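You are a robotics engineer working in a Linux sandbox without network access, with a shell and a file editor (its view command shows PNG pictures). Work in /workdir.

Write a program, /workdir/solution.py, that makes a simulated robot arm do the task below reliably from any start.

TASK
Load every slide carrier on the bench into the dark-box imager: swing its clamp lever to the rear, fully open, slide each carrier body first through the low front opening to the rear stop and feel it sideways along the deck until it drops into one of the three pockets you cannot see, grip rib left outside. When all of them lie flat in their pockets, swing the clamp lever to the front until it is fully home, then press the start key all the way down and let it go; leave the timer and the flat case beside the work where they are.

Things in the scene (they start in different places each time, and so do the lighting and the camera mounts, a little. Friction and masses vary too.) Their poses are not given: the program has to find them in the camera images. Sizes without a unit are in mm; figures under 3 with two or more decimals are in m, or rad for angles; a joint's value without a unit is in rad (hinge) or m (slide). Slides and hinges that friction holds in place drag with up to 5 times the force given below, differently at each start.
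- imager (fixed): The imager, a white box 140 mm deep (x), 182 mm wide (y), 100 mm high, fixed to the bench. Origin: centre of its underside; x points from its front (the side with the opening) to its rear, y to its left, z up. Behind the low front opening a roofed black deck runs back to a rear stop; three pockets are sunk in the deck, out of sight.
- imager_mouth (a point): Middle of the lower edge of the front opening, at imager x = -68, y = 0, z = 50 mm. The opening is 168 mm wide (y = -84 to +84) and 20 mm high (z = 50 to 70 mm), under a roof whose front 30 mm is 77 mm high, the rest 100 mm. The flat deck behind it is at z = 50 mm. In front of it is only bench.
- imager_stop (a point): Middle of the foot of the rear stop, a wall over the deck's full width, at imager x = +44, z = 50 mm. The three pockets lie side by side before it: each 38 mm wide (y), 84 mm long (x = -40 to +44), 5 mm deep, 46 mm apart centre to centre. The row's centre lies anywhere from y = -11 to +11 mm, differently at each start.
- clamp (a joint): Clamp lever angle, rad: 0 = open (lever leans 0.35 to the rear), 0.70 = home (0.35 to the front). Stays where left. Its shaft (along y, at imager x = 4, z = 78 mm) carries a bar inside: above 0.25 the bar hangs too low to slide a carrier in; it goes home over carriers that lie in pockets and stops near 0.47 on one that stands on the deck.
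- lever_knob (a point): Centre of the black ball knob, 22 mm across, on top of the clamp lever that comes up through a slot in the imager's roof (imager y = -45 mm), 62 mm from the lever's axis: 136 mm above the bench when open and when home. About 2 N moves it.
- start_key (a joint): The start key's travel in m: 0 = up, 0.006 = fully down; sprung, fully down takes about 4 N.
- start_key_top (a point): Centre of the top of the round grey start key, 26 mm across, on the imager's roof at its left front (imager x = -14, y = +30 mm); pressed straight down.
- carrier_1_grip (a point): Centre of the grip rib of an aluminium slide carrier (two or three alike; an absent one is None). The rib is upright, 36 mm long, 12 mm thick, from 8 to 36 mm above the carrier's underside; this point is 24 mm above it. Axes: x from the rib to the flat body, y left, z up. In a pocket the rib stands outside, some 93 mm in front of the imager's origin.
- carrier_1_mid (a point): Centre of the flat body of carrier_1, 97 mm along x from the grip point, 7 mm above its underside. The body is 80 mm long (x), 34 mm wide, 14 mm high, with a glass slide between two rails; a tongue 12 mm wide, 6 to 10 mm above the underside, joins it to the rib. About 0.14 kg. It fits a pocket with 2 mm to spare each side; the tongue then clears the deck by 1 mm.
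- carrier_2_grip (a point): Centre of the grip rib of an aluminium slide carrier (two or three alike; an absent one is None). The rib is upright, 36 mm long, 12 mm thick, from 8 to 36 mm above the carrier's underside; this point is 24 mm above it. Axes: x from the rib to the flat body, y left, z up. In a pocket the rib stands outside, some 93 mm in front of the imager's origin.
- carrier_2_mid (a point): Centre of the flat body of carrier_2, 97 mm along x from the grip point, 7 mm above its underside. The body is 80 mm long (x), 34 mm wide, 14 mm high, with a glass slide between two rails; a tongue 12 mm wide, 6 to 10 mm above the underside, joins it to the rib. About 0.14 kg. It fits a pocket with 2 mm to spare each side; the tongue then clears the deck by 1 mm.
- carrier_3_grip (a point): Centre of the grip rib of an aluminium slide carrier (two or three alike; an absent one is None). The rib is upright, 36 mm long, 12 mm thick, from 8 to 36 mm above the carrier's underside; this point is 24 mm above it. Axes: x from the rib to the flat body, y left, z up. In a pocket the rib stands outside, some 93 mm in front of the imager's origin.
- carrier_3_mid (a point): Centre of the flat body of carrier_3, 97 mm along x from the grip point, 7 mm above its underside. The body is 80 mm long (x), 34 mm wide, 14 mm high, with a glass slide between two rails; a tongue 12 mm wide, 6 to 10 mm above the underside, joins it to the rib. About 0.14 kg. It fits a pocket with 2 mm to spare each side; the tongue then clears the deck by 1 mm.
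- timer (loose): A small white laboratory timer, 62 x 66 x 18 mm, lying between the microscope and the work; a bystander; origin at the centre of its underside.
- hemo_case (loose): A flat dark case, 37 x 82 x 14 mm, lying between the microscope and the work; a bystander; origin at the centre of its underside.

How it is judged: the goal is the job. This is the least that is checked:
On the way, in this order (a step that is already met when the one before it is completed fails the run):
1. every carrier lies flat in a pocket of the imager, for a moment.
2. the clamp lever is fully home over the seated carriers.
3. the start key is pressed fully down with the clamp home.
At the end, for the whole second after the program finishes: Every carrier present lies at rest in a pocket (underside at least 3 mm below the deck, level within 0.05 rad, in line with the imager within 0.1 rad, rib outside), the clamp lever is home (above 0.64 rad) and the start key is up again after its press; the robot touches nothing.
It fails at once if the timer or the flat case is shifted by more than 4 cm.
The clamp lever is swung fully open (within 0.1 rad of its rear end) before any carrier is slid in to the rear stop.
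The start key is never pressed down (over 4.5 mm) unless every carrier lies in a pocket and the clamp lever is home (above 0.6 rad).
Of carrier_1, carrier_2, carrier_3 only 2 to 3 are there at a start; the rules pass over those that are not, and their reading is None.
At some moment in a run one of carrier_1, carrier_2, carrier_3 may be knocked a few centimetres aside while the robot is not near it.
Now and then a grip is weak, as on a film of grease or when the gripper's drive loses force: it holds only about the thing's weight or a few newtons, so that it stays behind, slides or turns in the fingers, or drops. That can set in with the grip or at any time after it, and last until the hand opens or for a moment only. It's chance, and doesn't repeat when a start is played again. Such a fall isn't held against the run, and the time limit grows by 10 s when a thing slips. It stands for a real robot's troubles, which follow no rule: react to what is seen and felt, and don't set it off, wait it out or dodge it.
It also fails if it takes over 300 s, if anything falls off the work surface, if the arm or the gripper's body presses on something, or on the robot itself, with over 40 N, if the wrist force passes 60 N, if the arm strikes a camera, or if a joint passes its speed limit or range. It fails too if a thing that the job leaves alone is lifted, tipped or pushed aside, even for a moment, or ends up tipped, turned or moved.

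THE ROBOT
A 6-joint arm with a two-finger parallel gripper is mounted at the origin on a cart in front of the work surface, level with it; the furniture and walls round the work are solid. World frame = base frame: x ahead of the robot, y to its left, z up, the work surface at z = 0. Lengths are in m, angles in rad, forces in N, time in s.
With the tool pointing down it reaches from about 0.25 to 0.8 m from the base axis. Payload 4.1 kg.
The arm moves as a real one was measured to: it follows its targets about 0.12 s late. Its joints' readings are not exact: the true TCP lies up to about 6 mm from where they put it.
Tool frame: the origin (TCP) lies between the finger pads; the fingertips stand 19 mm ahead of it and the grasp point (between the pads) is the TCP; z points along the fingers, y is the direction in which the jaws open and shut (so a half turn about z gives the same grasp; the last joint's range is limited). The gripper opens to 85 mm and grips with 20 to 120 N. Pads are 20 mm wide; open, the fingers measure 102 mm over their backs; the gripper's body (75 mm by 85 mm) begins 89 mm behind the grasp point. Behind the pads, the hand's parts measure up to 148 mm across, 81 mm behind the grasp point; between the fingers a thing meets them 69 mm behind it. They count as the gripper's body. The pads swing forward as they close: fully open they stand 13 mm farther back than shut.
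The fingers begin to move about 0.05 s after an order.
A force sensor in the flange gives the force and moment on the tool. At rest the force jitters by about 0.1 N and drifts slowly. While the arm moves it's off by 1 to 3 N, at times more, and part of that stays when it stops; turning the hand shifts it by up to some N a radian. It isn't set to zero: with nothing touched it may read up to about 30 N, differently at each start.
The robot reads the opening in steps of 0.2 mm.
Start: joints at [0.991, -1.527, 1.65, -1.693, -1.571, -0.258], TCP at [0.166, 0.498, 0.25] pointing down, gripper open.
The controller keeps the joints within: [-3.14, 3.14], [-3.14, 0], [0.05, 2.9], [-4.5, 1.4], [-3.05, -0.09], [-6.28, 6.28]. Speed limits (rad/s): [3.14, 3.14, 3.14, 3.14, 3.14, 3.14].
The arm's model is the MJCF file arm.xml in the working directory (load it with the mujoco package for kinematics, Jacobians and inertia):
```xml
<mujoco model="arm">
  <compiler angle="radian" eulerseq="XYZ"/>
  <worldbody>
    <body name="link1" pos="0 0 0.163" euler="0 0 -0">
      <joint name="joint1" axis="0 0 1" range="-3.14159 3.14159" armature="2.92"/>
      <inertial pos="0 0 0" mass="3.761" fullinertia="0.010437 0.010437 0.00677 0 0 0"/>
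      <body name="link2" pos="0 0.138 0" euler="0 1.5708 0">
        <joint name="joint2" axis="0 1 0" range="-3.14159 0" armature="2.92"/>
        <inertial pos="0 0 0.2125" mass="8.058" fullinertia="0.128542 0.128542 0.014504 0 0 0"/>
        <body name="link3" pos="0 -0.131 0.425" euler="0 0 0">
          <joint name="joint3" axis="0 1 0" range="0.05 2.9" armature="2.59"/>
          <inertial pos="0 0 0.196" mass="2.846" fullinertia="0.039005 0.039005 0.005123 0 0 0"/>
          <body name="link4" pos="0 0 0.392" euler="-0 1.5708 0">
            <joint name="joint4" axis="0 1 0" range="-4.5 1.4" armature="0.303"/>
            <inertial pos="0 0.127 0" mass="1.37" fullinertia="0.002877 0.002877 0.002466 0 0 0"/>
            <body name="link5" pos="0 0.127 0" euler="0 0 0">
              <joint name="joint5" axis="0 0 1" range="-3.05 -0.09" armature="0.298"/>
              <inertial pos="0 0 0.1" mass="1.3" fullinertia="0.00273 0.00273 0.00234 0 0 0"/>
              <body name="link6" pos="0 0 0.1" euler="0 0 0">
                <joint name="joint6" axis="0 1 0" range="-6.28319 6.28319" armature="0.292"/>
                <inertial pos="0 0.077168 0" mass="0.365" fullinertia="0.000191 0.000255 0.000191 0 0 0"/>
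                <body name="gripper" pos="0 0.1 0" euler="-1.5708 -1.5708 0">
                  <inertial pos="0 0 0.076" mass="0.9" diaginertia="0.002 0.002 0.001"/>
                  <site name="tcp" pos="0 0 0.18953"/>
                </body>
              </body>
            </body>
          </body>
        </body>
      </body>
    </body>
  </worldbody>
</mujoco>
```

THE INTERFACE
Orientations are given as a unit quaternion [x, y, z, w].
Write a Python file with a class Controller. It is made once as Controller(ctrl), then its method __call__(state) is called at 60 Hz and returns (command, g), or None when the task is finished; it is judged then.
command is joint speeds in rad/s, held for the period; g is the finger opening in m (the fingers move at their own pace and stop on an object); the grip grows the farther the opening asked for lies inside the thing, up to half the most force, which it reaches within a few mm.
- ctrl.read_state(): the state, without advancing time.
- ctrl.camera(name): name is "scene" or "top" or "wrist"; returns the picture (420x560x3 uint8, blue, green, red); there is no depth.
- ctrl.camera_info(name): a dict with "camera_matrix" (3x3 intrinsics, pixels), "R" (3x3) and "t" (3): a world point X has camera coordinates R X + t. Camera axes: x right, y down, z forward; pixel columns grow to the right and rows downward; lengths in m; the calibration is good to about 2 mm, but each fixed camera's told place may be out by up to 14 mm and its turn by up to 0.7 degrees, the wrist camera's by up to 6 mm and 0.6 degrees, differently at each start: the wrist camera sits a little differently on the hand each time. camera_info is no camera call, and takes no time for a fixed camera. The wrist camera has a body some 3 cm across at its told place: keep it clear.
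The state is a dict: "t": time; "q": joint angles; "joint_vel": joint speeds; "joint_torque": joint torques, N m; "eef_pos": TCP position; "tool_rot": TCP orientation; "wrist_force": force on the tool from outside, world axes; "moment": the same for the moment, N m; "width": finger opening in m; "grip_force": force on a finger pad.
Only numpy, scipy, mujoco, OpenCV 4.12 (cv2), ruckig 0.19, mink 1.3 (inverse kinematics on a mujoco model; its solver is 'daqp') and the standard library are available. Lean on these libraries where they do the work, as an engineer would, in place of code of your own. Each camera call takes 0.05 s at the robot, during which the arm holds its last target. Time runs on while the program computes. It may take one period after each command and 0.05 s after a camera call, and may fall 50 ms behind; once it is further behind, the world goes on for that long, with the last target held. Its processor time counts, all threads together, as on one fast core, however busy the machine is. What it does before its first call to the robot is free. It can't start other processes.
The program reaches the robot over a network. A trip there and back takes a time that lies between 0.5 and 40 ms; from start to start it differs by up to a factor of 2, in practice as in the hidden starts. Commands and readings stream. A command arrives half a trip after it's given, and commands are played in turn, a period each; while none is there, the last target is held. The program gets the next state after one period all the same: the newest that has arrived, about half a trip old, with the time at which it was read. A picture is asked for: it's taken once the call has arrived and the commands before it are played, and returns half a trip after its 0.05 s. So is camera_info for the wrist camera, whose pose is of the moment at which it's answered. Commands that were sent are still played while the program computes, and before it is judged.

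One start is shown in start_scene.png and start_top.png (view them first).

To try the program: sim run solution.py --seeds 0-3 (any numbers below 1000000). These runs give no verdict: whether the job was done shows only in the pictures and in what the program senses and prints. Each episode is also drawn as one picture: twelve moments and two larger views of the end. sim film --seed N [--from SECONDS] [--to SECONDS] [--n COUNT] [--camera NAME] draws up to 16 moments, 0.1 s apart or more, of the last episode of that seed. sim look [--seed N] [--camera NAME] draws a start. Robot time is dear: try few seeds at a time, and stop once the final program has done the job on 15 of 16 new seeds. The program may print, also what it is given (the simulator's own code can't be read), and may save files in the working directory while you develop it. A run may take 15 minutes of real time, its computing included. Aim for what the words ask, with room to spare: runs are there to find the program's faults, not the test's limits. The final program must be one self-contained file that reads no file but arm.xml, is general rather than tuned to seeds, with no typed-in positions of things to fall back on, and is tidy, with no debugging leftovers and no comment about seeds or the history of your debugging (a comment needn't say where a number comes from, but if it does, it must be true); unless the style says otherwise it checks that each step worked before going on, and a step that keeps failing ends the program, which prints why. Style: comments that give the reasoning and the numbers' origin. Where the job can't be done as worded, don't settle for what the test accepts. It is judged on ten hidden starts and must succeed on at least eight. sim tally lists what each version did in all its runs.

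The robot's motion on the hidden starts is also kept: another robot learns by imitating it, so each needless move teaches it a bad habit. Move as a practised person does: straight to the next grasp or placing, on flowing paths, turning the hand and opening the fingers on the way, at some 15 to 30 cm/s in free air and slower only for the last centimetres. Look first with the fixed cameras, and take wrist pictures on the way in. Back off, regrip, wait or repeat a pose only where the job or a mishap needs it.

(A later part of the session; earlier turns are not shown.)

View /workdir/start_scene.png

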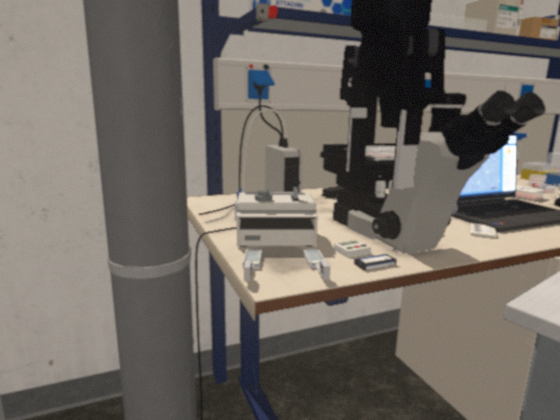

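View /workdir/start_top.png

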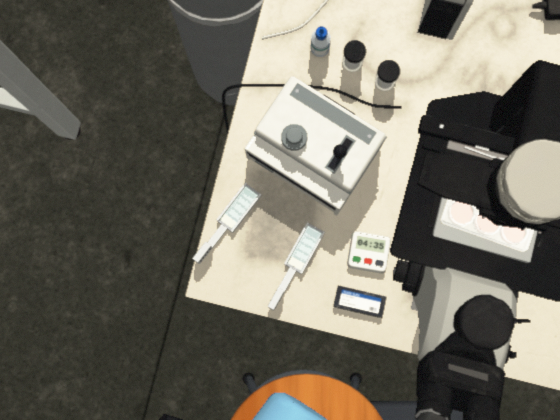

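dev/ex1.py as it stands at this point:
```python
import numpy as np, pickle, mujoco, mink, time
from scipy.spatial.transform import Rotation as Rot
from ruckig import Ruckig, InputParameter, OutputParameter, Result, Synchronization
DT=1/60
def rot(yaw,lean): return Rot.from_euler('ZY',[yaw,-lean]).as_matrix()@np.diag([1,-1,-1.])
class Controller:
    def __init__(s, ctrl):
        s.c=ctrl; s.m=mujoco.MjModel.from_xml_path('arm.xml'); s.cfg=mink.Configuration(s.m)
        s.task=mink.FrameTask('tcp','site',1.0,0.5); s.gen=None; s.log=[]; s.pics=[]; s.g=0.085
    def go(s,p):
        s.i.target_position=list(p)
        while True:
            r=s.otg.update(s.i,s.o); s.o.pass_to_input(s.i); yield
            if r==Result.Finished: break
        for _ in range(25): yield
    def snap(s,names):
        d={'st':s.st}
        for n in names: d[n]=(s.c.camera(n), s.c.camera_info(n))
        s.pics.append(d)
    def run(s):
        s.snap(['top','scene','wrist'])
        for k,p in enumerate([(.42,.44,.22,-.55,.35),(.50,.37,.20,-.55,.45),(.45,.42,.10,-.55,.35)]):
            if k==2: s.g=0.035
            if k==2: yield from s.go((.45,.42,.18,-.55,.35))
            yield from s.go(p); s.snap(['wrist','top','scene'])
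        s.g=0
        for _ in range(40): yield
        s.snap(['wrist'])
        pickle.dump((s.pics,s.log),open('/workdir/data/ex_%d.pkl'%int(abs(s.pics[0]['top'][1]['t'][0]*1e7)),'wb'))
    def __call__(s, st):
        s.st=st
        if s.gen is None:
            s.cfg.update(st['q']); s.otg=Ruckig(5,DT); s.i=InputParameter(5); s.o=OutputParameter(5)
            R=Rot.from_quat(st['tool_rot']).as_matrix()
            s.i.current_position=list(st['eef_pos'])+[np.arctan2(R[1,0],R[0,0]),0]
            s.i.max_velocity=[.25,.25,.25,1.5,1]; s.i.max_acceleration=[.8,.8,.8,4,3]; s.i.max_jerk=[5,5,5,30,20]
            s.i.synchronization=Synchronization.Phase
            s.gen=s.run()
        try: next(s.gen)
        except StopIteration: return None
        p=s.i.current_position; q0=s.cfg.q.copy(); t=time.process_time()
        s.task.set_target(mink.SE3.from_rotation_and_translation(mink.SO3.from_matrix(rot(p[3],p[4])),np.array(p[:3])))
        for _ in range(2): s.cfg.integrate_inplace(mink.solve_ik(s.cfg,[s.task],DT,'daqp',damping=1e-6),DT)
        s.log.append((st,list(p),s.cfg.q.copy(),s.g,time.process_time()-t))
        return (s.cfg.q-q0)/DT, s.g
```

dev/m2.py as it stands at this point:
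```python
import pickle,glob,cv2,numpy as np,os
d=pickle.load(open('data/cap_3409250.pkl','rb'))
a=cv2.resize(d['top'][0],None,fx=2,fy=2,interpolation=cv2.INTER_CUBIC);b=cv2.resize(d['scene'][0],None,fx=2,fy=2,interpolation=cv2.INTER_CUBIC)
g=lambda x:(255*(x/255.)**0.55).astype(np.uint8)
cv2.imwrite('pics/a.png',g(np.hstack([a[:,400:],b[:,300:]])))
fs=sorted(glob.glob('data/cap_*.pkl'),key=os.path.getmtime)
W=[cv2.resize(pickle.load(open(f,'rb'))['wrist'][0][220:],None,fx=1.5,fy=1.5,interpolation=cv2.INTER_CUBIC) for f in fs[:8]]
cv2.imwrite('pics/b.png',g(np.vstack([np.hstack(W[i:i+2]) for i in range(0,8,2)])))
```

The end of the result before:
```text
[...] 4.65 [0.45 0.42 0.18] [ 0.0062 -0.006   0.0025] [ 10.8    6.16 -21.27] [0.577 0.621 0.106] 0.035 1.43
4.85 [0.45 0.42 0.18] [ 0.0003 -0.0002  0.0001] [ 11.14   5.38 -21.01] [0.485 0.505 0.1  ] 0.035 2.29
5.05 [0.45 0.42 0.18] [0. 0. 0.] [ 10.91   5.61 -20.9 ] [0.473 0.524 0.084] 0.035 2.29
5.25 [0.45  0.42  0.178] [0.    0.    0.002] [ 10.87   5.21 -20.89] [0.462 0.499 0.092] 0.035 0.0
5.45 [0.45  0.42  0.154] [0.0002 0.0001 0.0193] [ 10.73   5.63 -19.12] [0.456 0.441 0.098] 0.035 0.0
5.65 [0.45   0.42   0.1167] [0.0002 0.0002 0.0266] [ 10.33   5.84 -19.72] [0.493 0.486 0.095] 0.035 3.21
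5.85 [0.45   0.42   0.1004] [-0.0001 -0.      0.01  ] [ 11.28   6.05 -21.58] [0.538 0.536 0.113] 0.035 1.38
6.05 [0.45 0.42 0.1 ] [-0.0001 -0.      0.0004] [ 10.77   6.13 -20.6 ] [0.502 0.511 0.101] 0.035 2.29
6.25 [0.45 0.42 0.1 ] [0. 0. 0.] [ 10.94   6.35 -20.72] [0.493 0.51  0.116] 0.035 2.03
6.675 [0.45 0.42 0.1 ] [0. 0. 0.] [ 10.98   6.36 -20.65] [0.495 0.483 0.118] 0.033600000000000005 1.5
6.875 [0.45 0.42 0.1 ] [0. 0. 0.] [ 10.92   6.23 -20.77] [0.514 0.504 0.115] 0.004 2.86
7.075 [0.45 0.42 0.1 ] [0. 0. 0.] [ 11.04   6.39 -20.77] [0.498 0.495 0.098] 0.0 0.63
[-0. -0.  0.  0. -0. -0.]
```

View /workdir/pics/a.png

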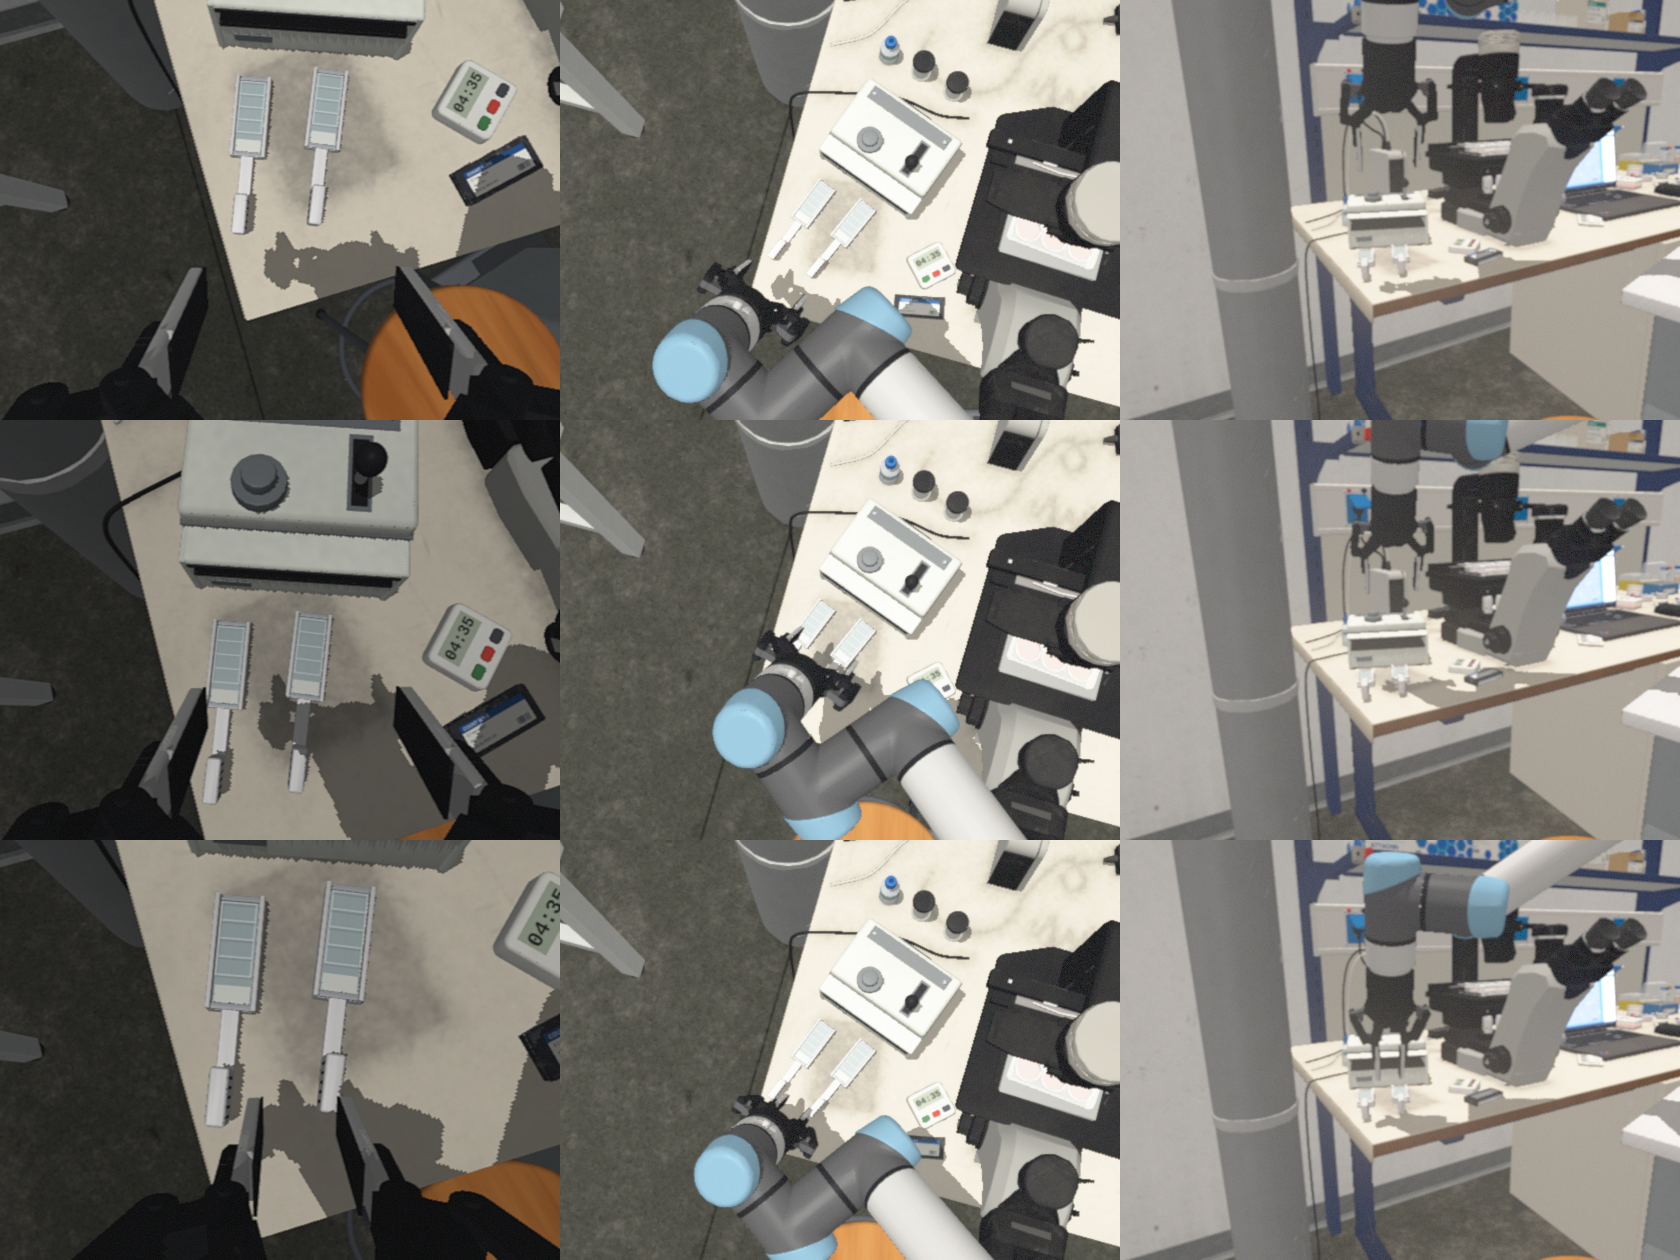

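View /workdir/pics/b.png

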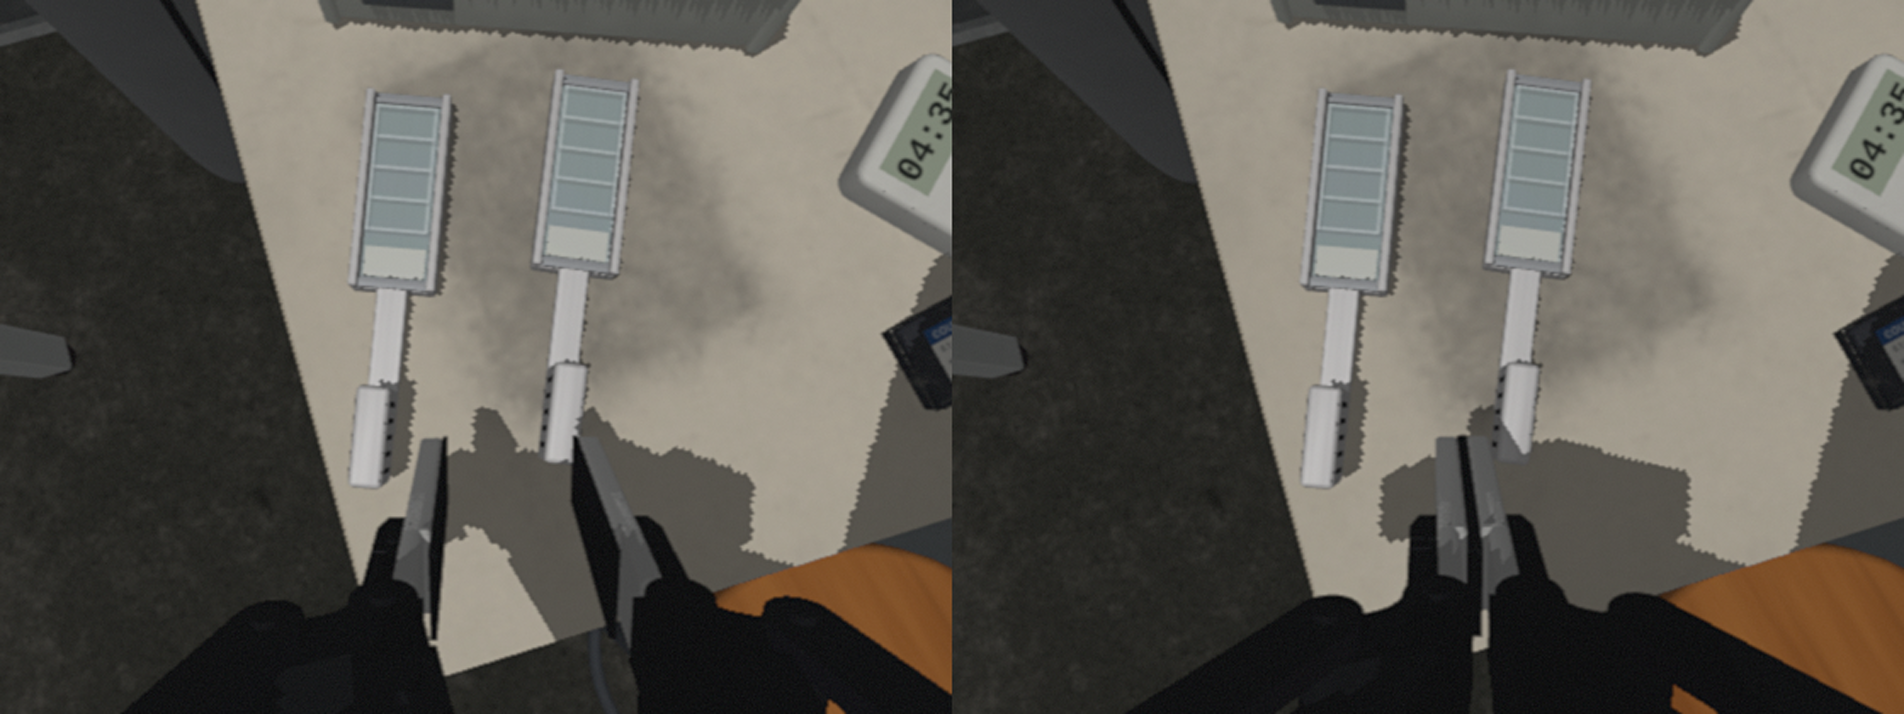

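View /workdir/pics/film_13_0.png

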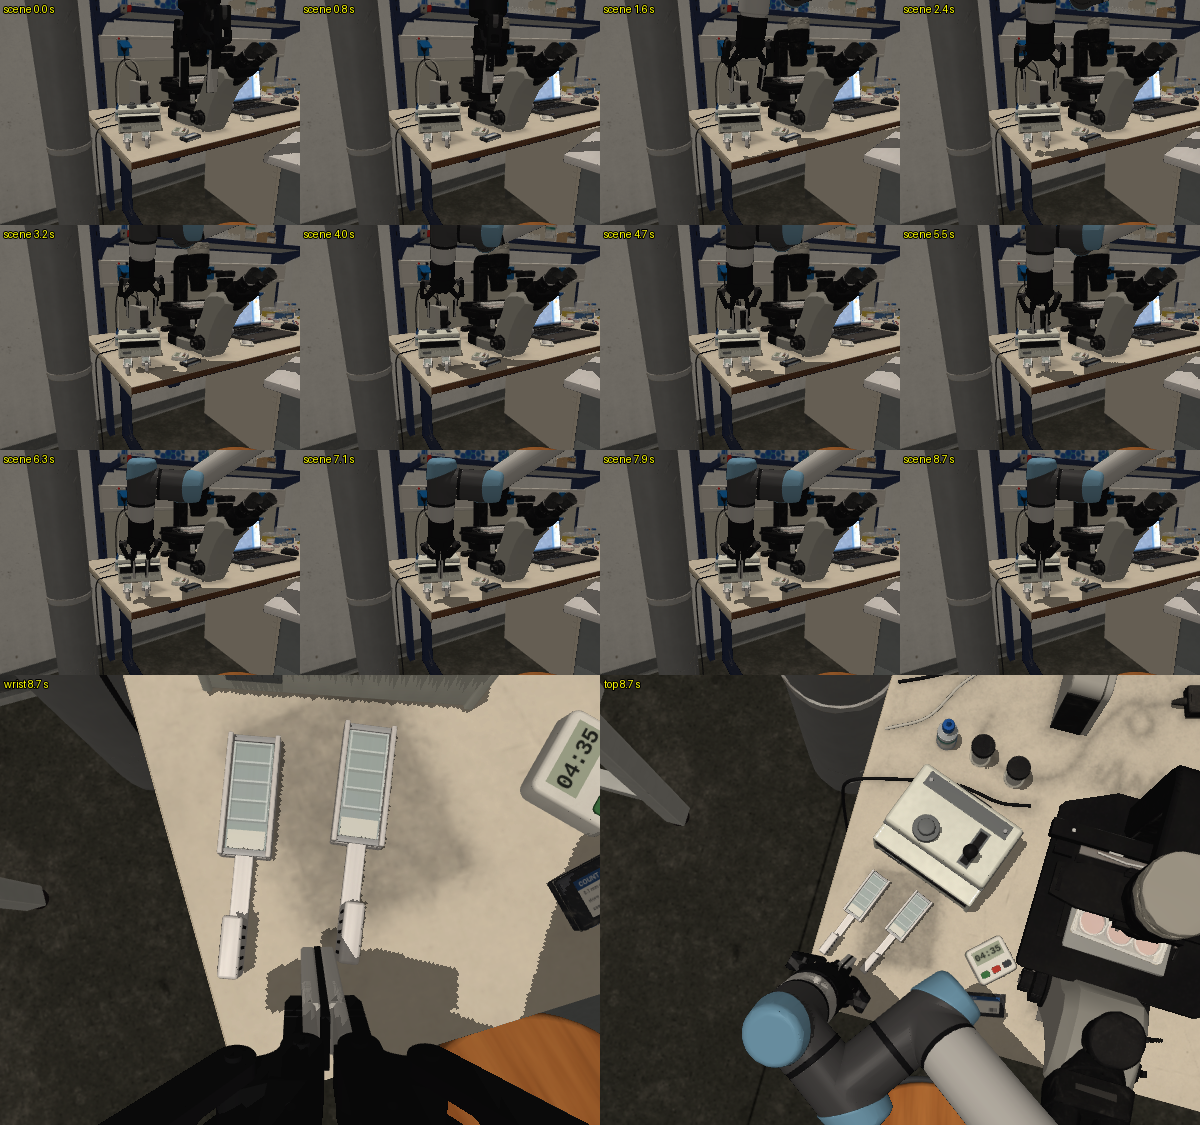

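```bash
cd /workdir; python - <<'E'
s=open('dev/ex1.py').read()
a=s.index("        for k,p in enumerate"); b=s.index("        pickle.dump")
s=s[:a]+'''        s.g=0
        yield from s.go((.535,.325,.19,-.55,.4)); s.snap(['wrist'])
        s.g=0.035
        s.i.target_position=[.46,.39,.17,-.55,.35]
        for k in range(25):
            s.otg.update(s.i,s.o); s.o.pass_to_input(s.i); yield
        im=s.c.camera('wrist'); st2=s.c.read_state(); s.pics.append({'st':s.st,'st2':st2,'wrist':(im,None)})
        yield from s.go((.46,.39,.17,-.55,.35))
        yield from s.go((.46,.39,.10,-.55,.35)); s.snap(['wrist'])
'''+s[b:]
s=s.replace("data/ex_","data/ey_")
open('dev/ex2.py','w').write(s)
E
sim run dev/ex2.py --seeds 2-6 | grep -v drawn
cat > dev/m5.py <<'E'
import pickle,glob,cv2,numpy as np,os
R=[]
for f in sorted(glob.glob('data/ey_*')):
    P,L=pickle.load(open(f,'rb')); print(f,P[2]['st']['t'],P[2]['st2']['t'])
    R.append(np.hstack([P[k]['wrist'][0] for k in (1,2,3)]))
cv2.imwrite('pics/a.png',np.vstack(R))
E
python dev/m5.py
```

View /workdir/pics/a.png

```text
seed 2: ran (6.52 s)
  peaks (forces smoothed over 0.04 s; joint_speed as a share of its limit): {'wrist_N': 1.79, 'joint_speed': 0.31}
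seed 3: ran (6.53 s)
  peaks (forces smoothed over 0.04 s; joint_speed as a share of its limit): {'wrist_N': 1.8, 'joint_speed': 0.31}
seed 4: ran (6.63 s)
  peaks (forces smoothed over 0.04 s; joint_speed as a share of its limit): {'wrist_N': 1.85, 'joint_speed': 0.31}
seed 5: ran (6.53 s)
  peaks (forces smoothed over 0.04 s; joint_speed as a share of its limit): {'wrist_N': 1.79, 'joint_speed': 0.31}
seed 6: ran (6.6 s)
  peaks (forces smoothed over 0.04 s; joint_speed as a share of its limit): {'wrist_N': 1.85, 'joint_speed': 0.31}
5 run
data/ey_2999409.pkl 3.1083 3.1917
data/ey_3268334.pkl 3.075 3.1417
data/ey_3366615.pkl 3.075 3.1417
data/ey_3404586.pkl 3.1333 3.2167
data/ey_3463294.pkl 3.0667 3.1333
```

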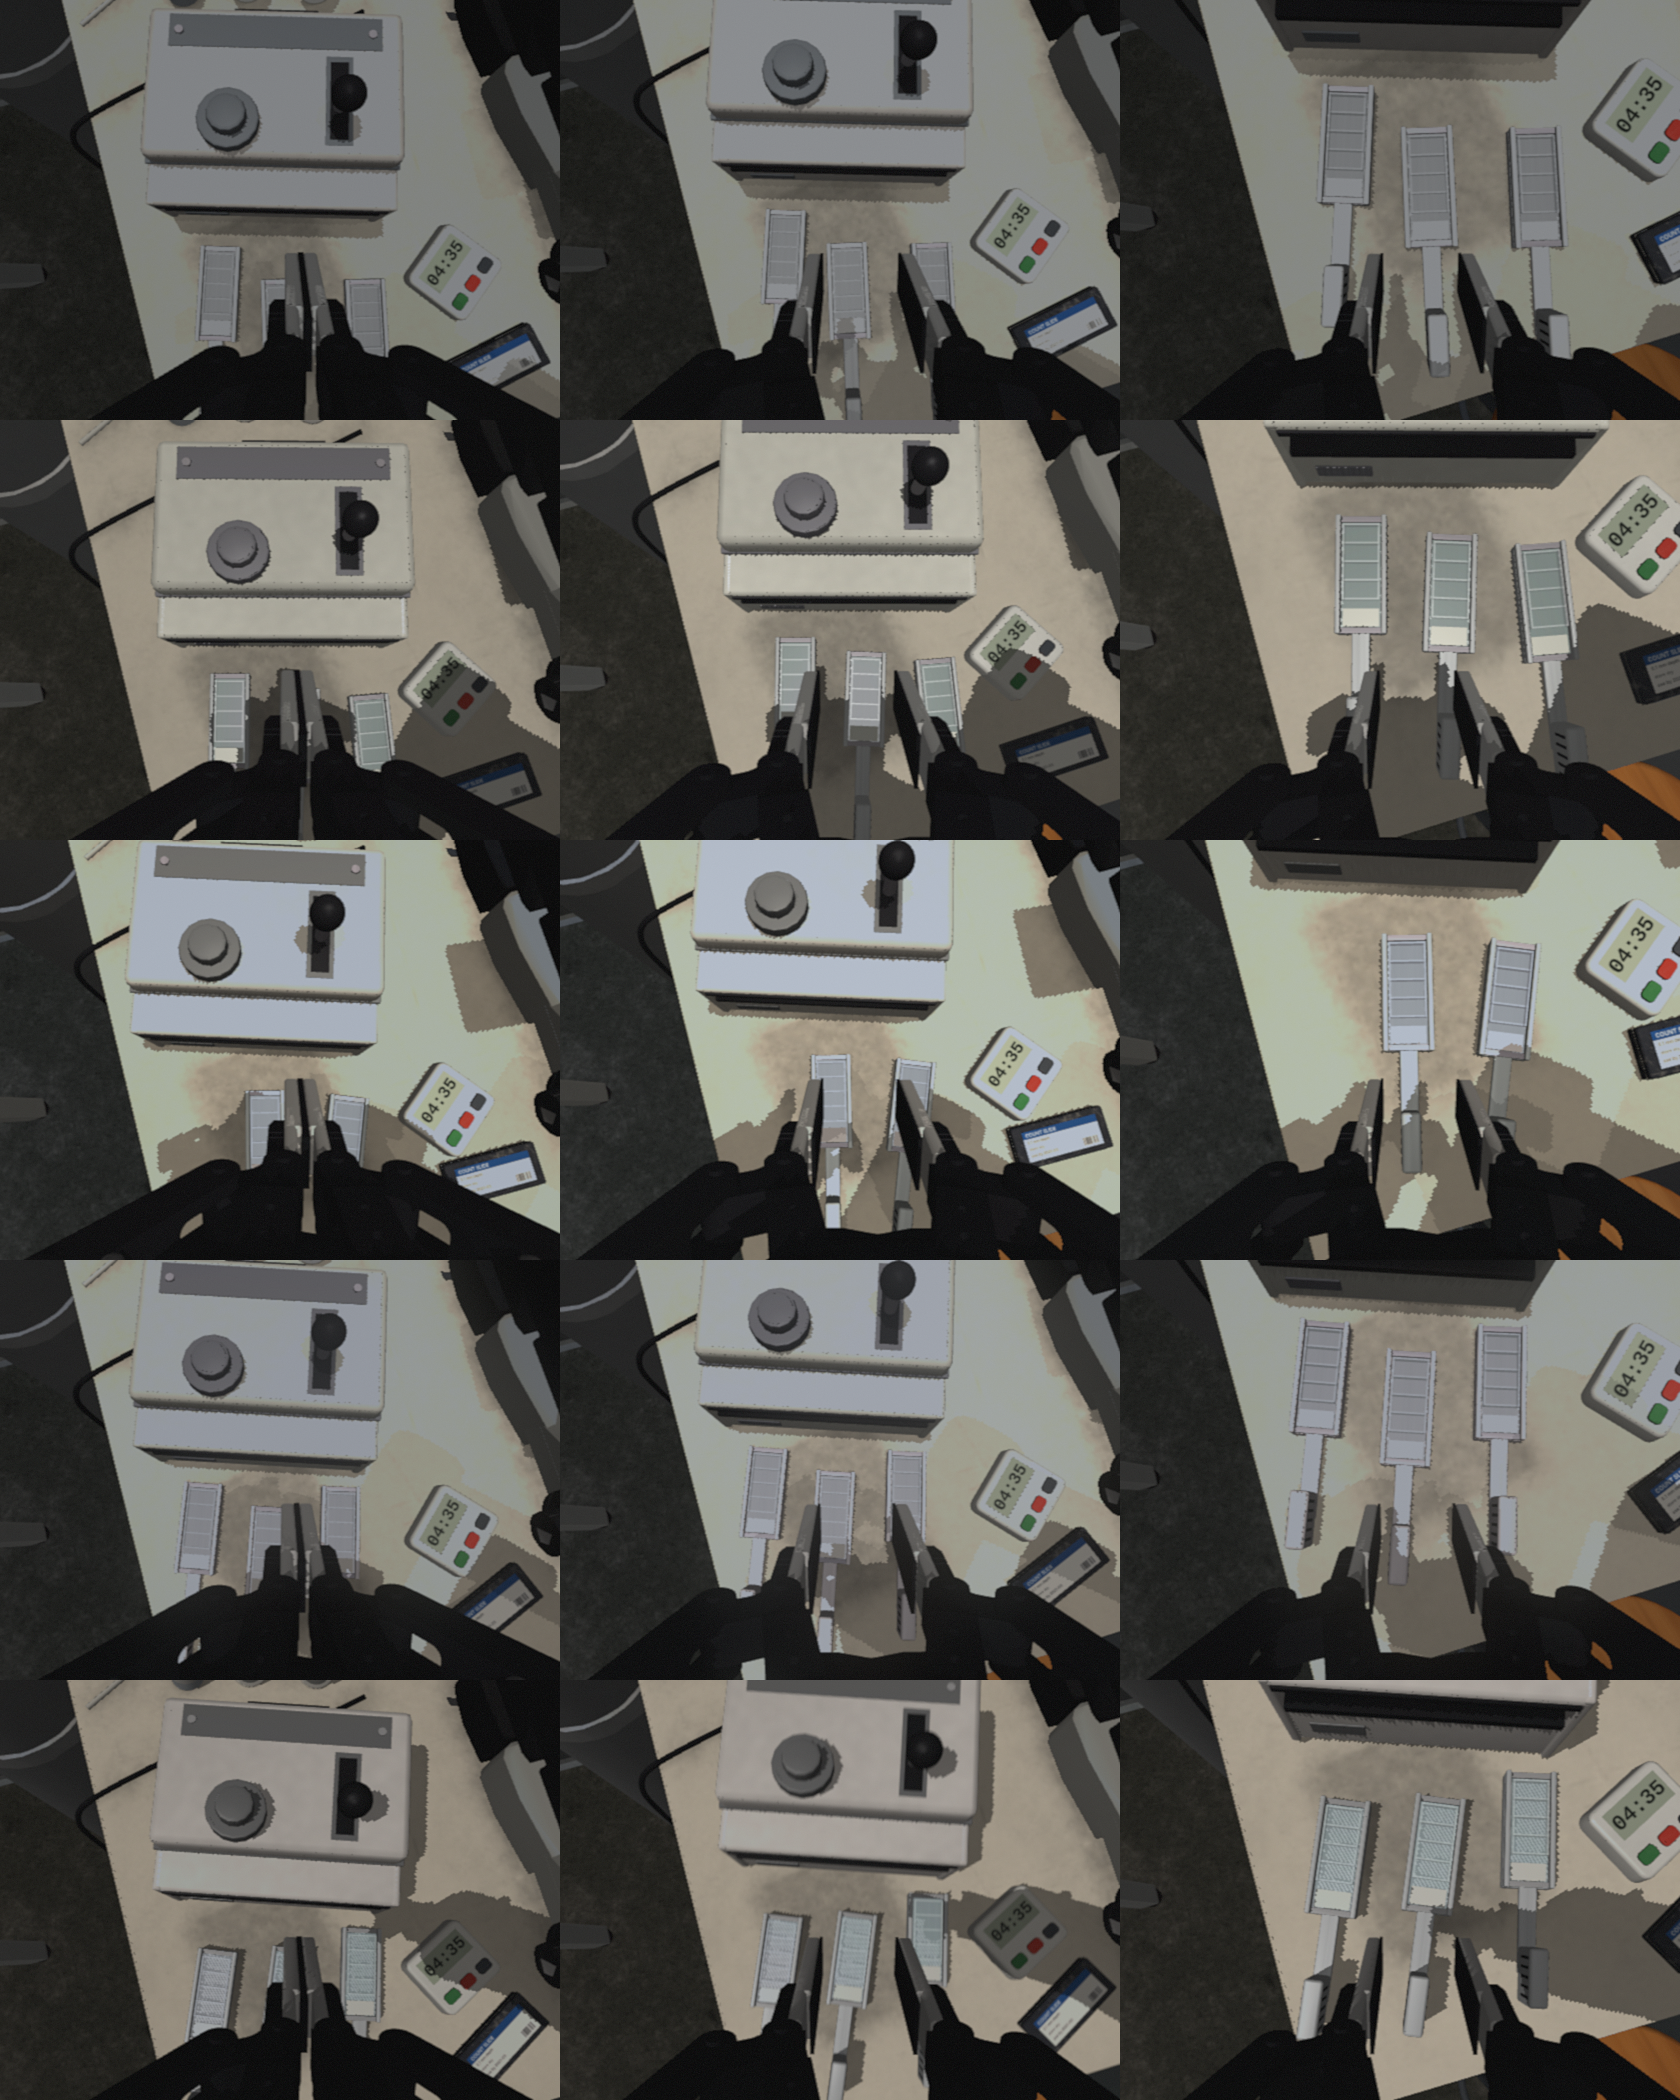

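```bash
cd /workdir; cat > dev/m6.py <<'E'
import pickle,glob,cv2,numpy as np,os
def ch(im):
    f=cv2.GaussianBlur(im.astype(np.float32),(0,0),1)+8; l=np.log(f); c=l[...,0]-(l[...,1]+l[...,2])/2
    m=np.median(c[f.sum(2)>np.percentile(f.sum(2),60)])
    return np.clip(100+(c-m)*700,0,255).astype(np.uint8)
T=[ch(pickle.load(open(f,'rb'))['top'][0])[40:350,160:440] for f in sorted(glob.glob('data/cap_*'))]
W=[ch(pickle.load(open(f,'rb'))[0][3]['wrist'][0]) for f in sorted(glob.glob('data/e[xy]_*'))]
cv2.imwrite('pics/a.png',np.vstack([np.hstack(T[:6]),np.hstack(T[6:]),np.hstack(W[:3]),np.hstack(W[3:])]))
E
python dev/m6.py
```

View /workdir/pics/a.png

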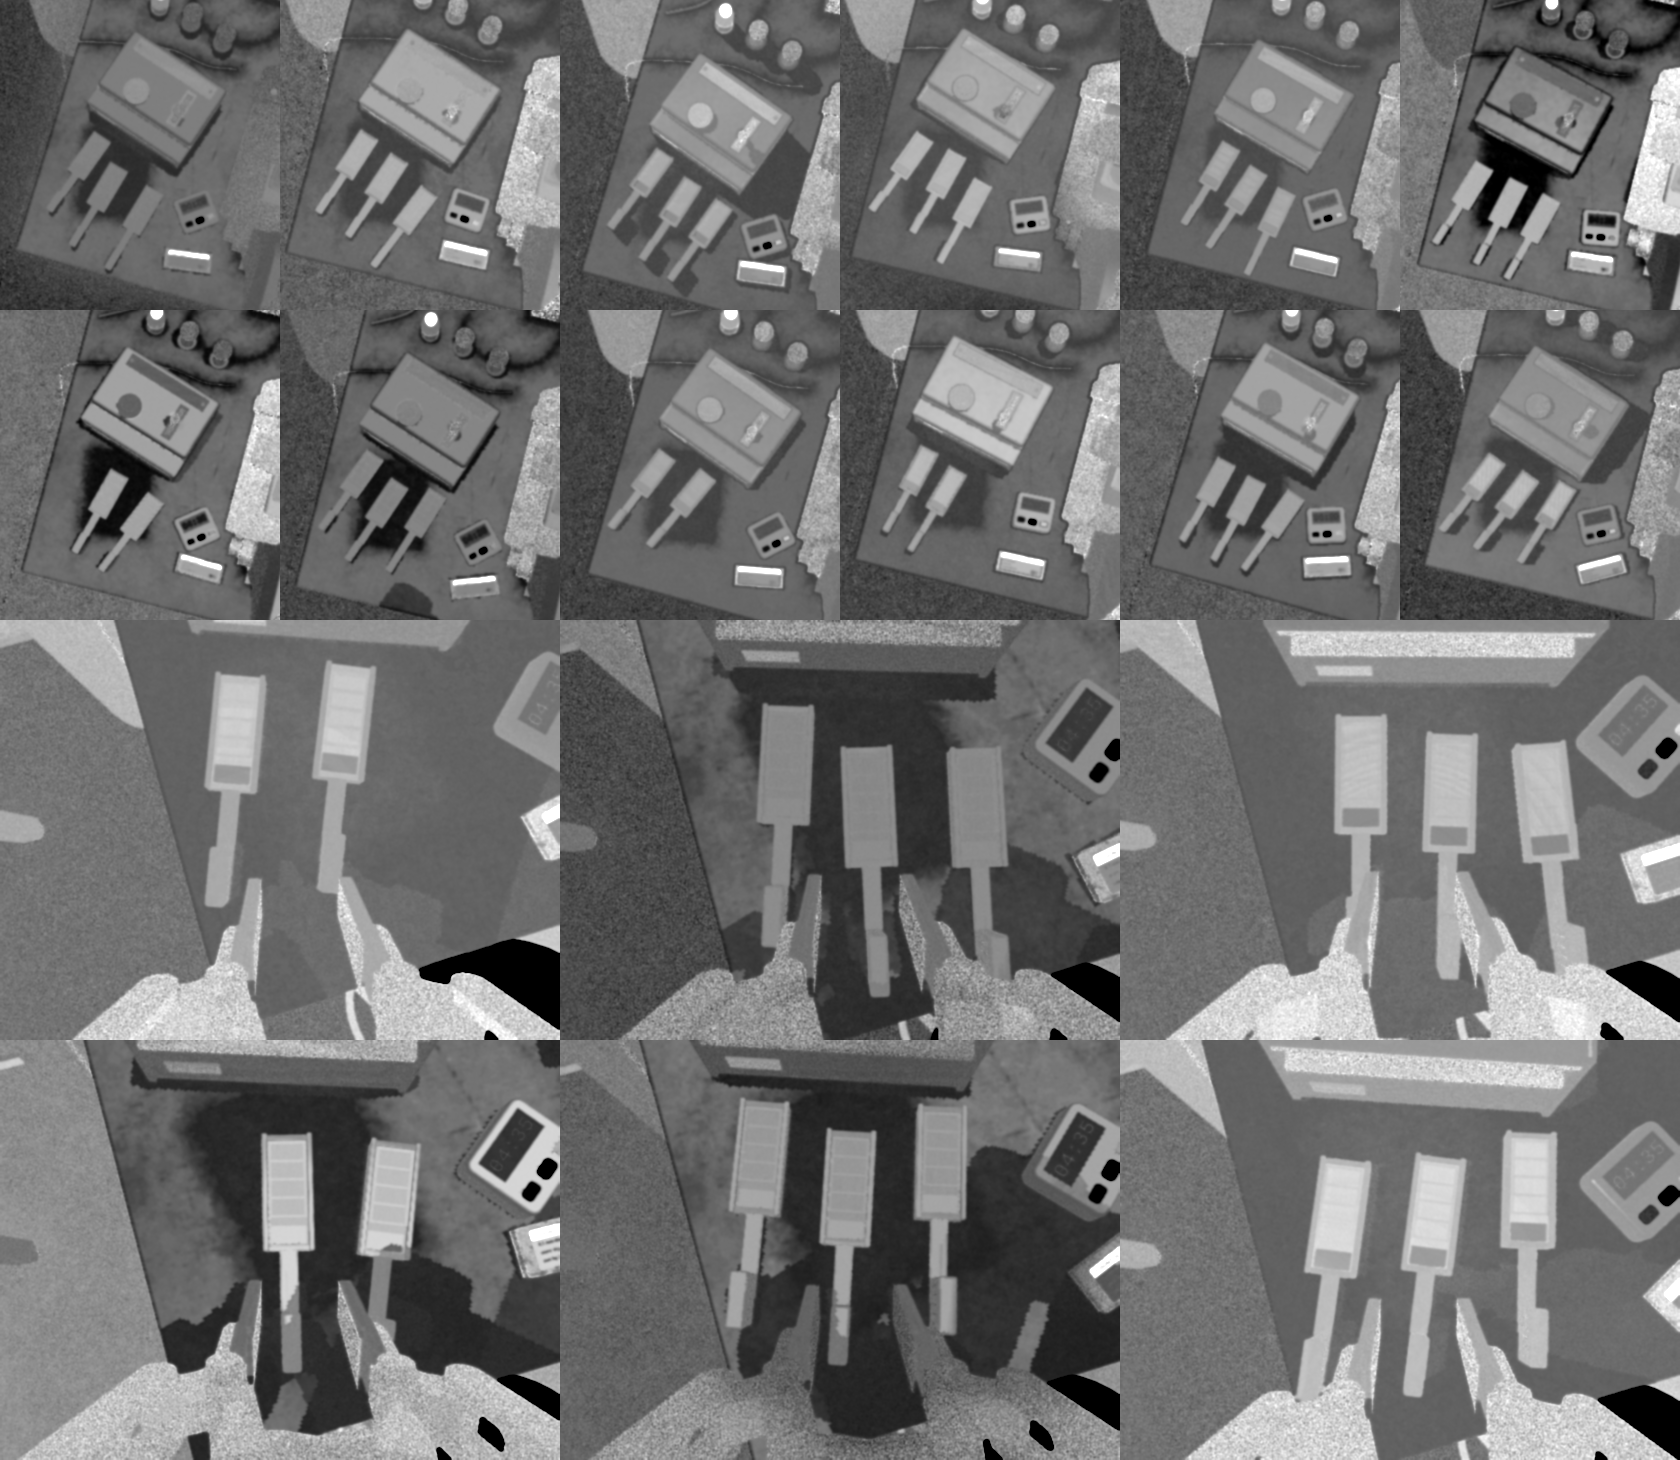

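```bash
cd /workdir; cat > dev/m7.py <<'E'
import pickle,glob,cv2,numpy as np,os
from scipy.spatial.transform import Rotation as Rot
np.set_printoptions(precision=4,suppress=True,linewidth=150)
T=[]
for f,k in (('ex_3409250',2),('ey_3268334',0),('ey_3404586',0),('ex_3409250',3),('ex_3409250',4),('ey_2999409',1)):
    P,L=pickle.load(open('data/%s.pkl'%f,'rb')); d=P[k]; st=d['st']; im,i=d['wrist']
    Rt=Rot.from_quat(st['tool_rot']).as_matrix(); R=np.array(i['R'])@Rt; t=np.array(i['R'])@st['eef_pos']+i['t']; K=np.array(i['camera_matrix'])
    print(-R.T@t,R.ravel(),st['width'])
    w=st['width']; zt=.019-.013*(w/.085)**2
    S=4; o=np.array([130,230]); big=cv2.resize((255*(im[230:400,130:460]/255.)**.6).astype(np.uint8),None,fx=S,fy=S,interpolation=cv2.INTER_CUBIC)
    pr=lambda X:tuple(np.round(((lambda c:c[:2]/c[2])(K@(R@np.array(X)+t))-o+.5)*S-.5).astype(int))
    for s in(1,-1):
        y=s*w/2
        for a,b in (((.011,y,zt),(.011,y,zt-.0375)),((.011,y,zt),(-.011,y,zt)),((.011,y,zt),(.011,y+s*.0075,zt)),((.011,y+s*.0075,zt),(.011,y+s*.0075,zt-.0375))): cv2.line(big,pr(a),pr(b),(0,255,0),1)
    T.append(cv2.resize(big,None,fx=.75,fy=.75,interpolation=cv2.INTER_AREA))
cv2.imwrite('pics/a.png',np.vstack([np.hstack(T[i:i+2]) for i in (0,2,4)]))
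E
python dev/m7.py
```

View /workdir/pics/a.png

```text
[ 0.08   -0.0042 -0.1693] [ 0.0004  1.      0.0006 -0.9644  0.0005 -0.2643 -0.2643 -0.0004  0.9644] 0.085
[ 0.08   -0.0042 -0.1693] [ 0.0004  1.      0.0005 -0.9644  0.0005 -0.2643 -0.2643 -0.0004  0.9644] 0.0854
[ 0.08   -0.0042 -0.1693] [ 0.0004  1.      0.0005 -0.9644  0.0005 -0.2643 -0.2643 -0.0004  0.9644] 0.0854
[ 0.08   -0.0042 -0.1693] [ 0.0004  1.      0.0005 -0.9644  0.0005 -0.2643 -0.2643 -0.0004  0.9644] 0.035
[ 0.08   -0.0042 -0.1693] [ 0.0004  1.      0.0005 -0.9644  0.0005 -0.2643 -0.2643 -0.0004  0.9644] 0.0
[ 0.08   -0.0042 -0.1693] [ 0.0004  1.      0.0005 -0.9644  0.0005 -0.2643 -0.2643 -0.0004  0.9644] 0.0
```

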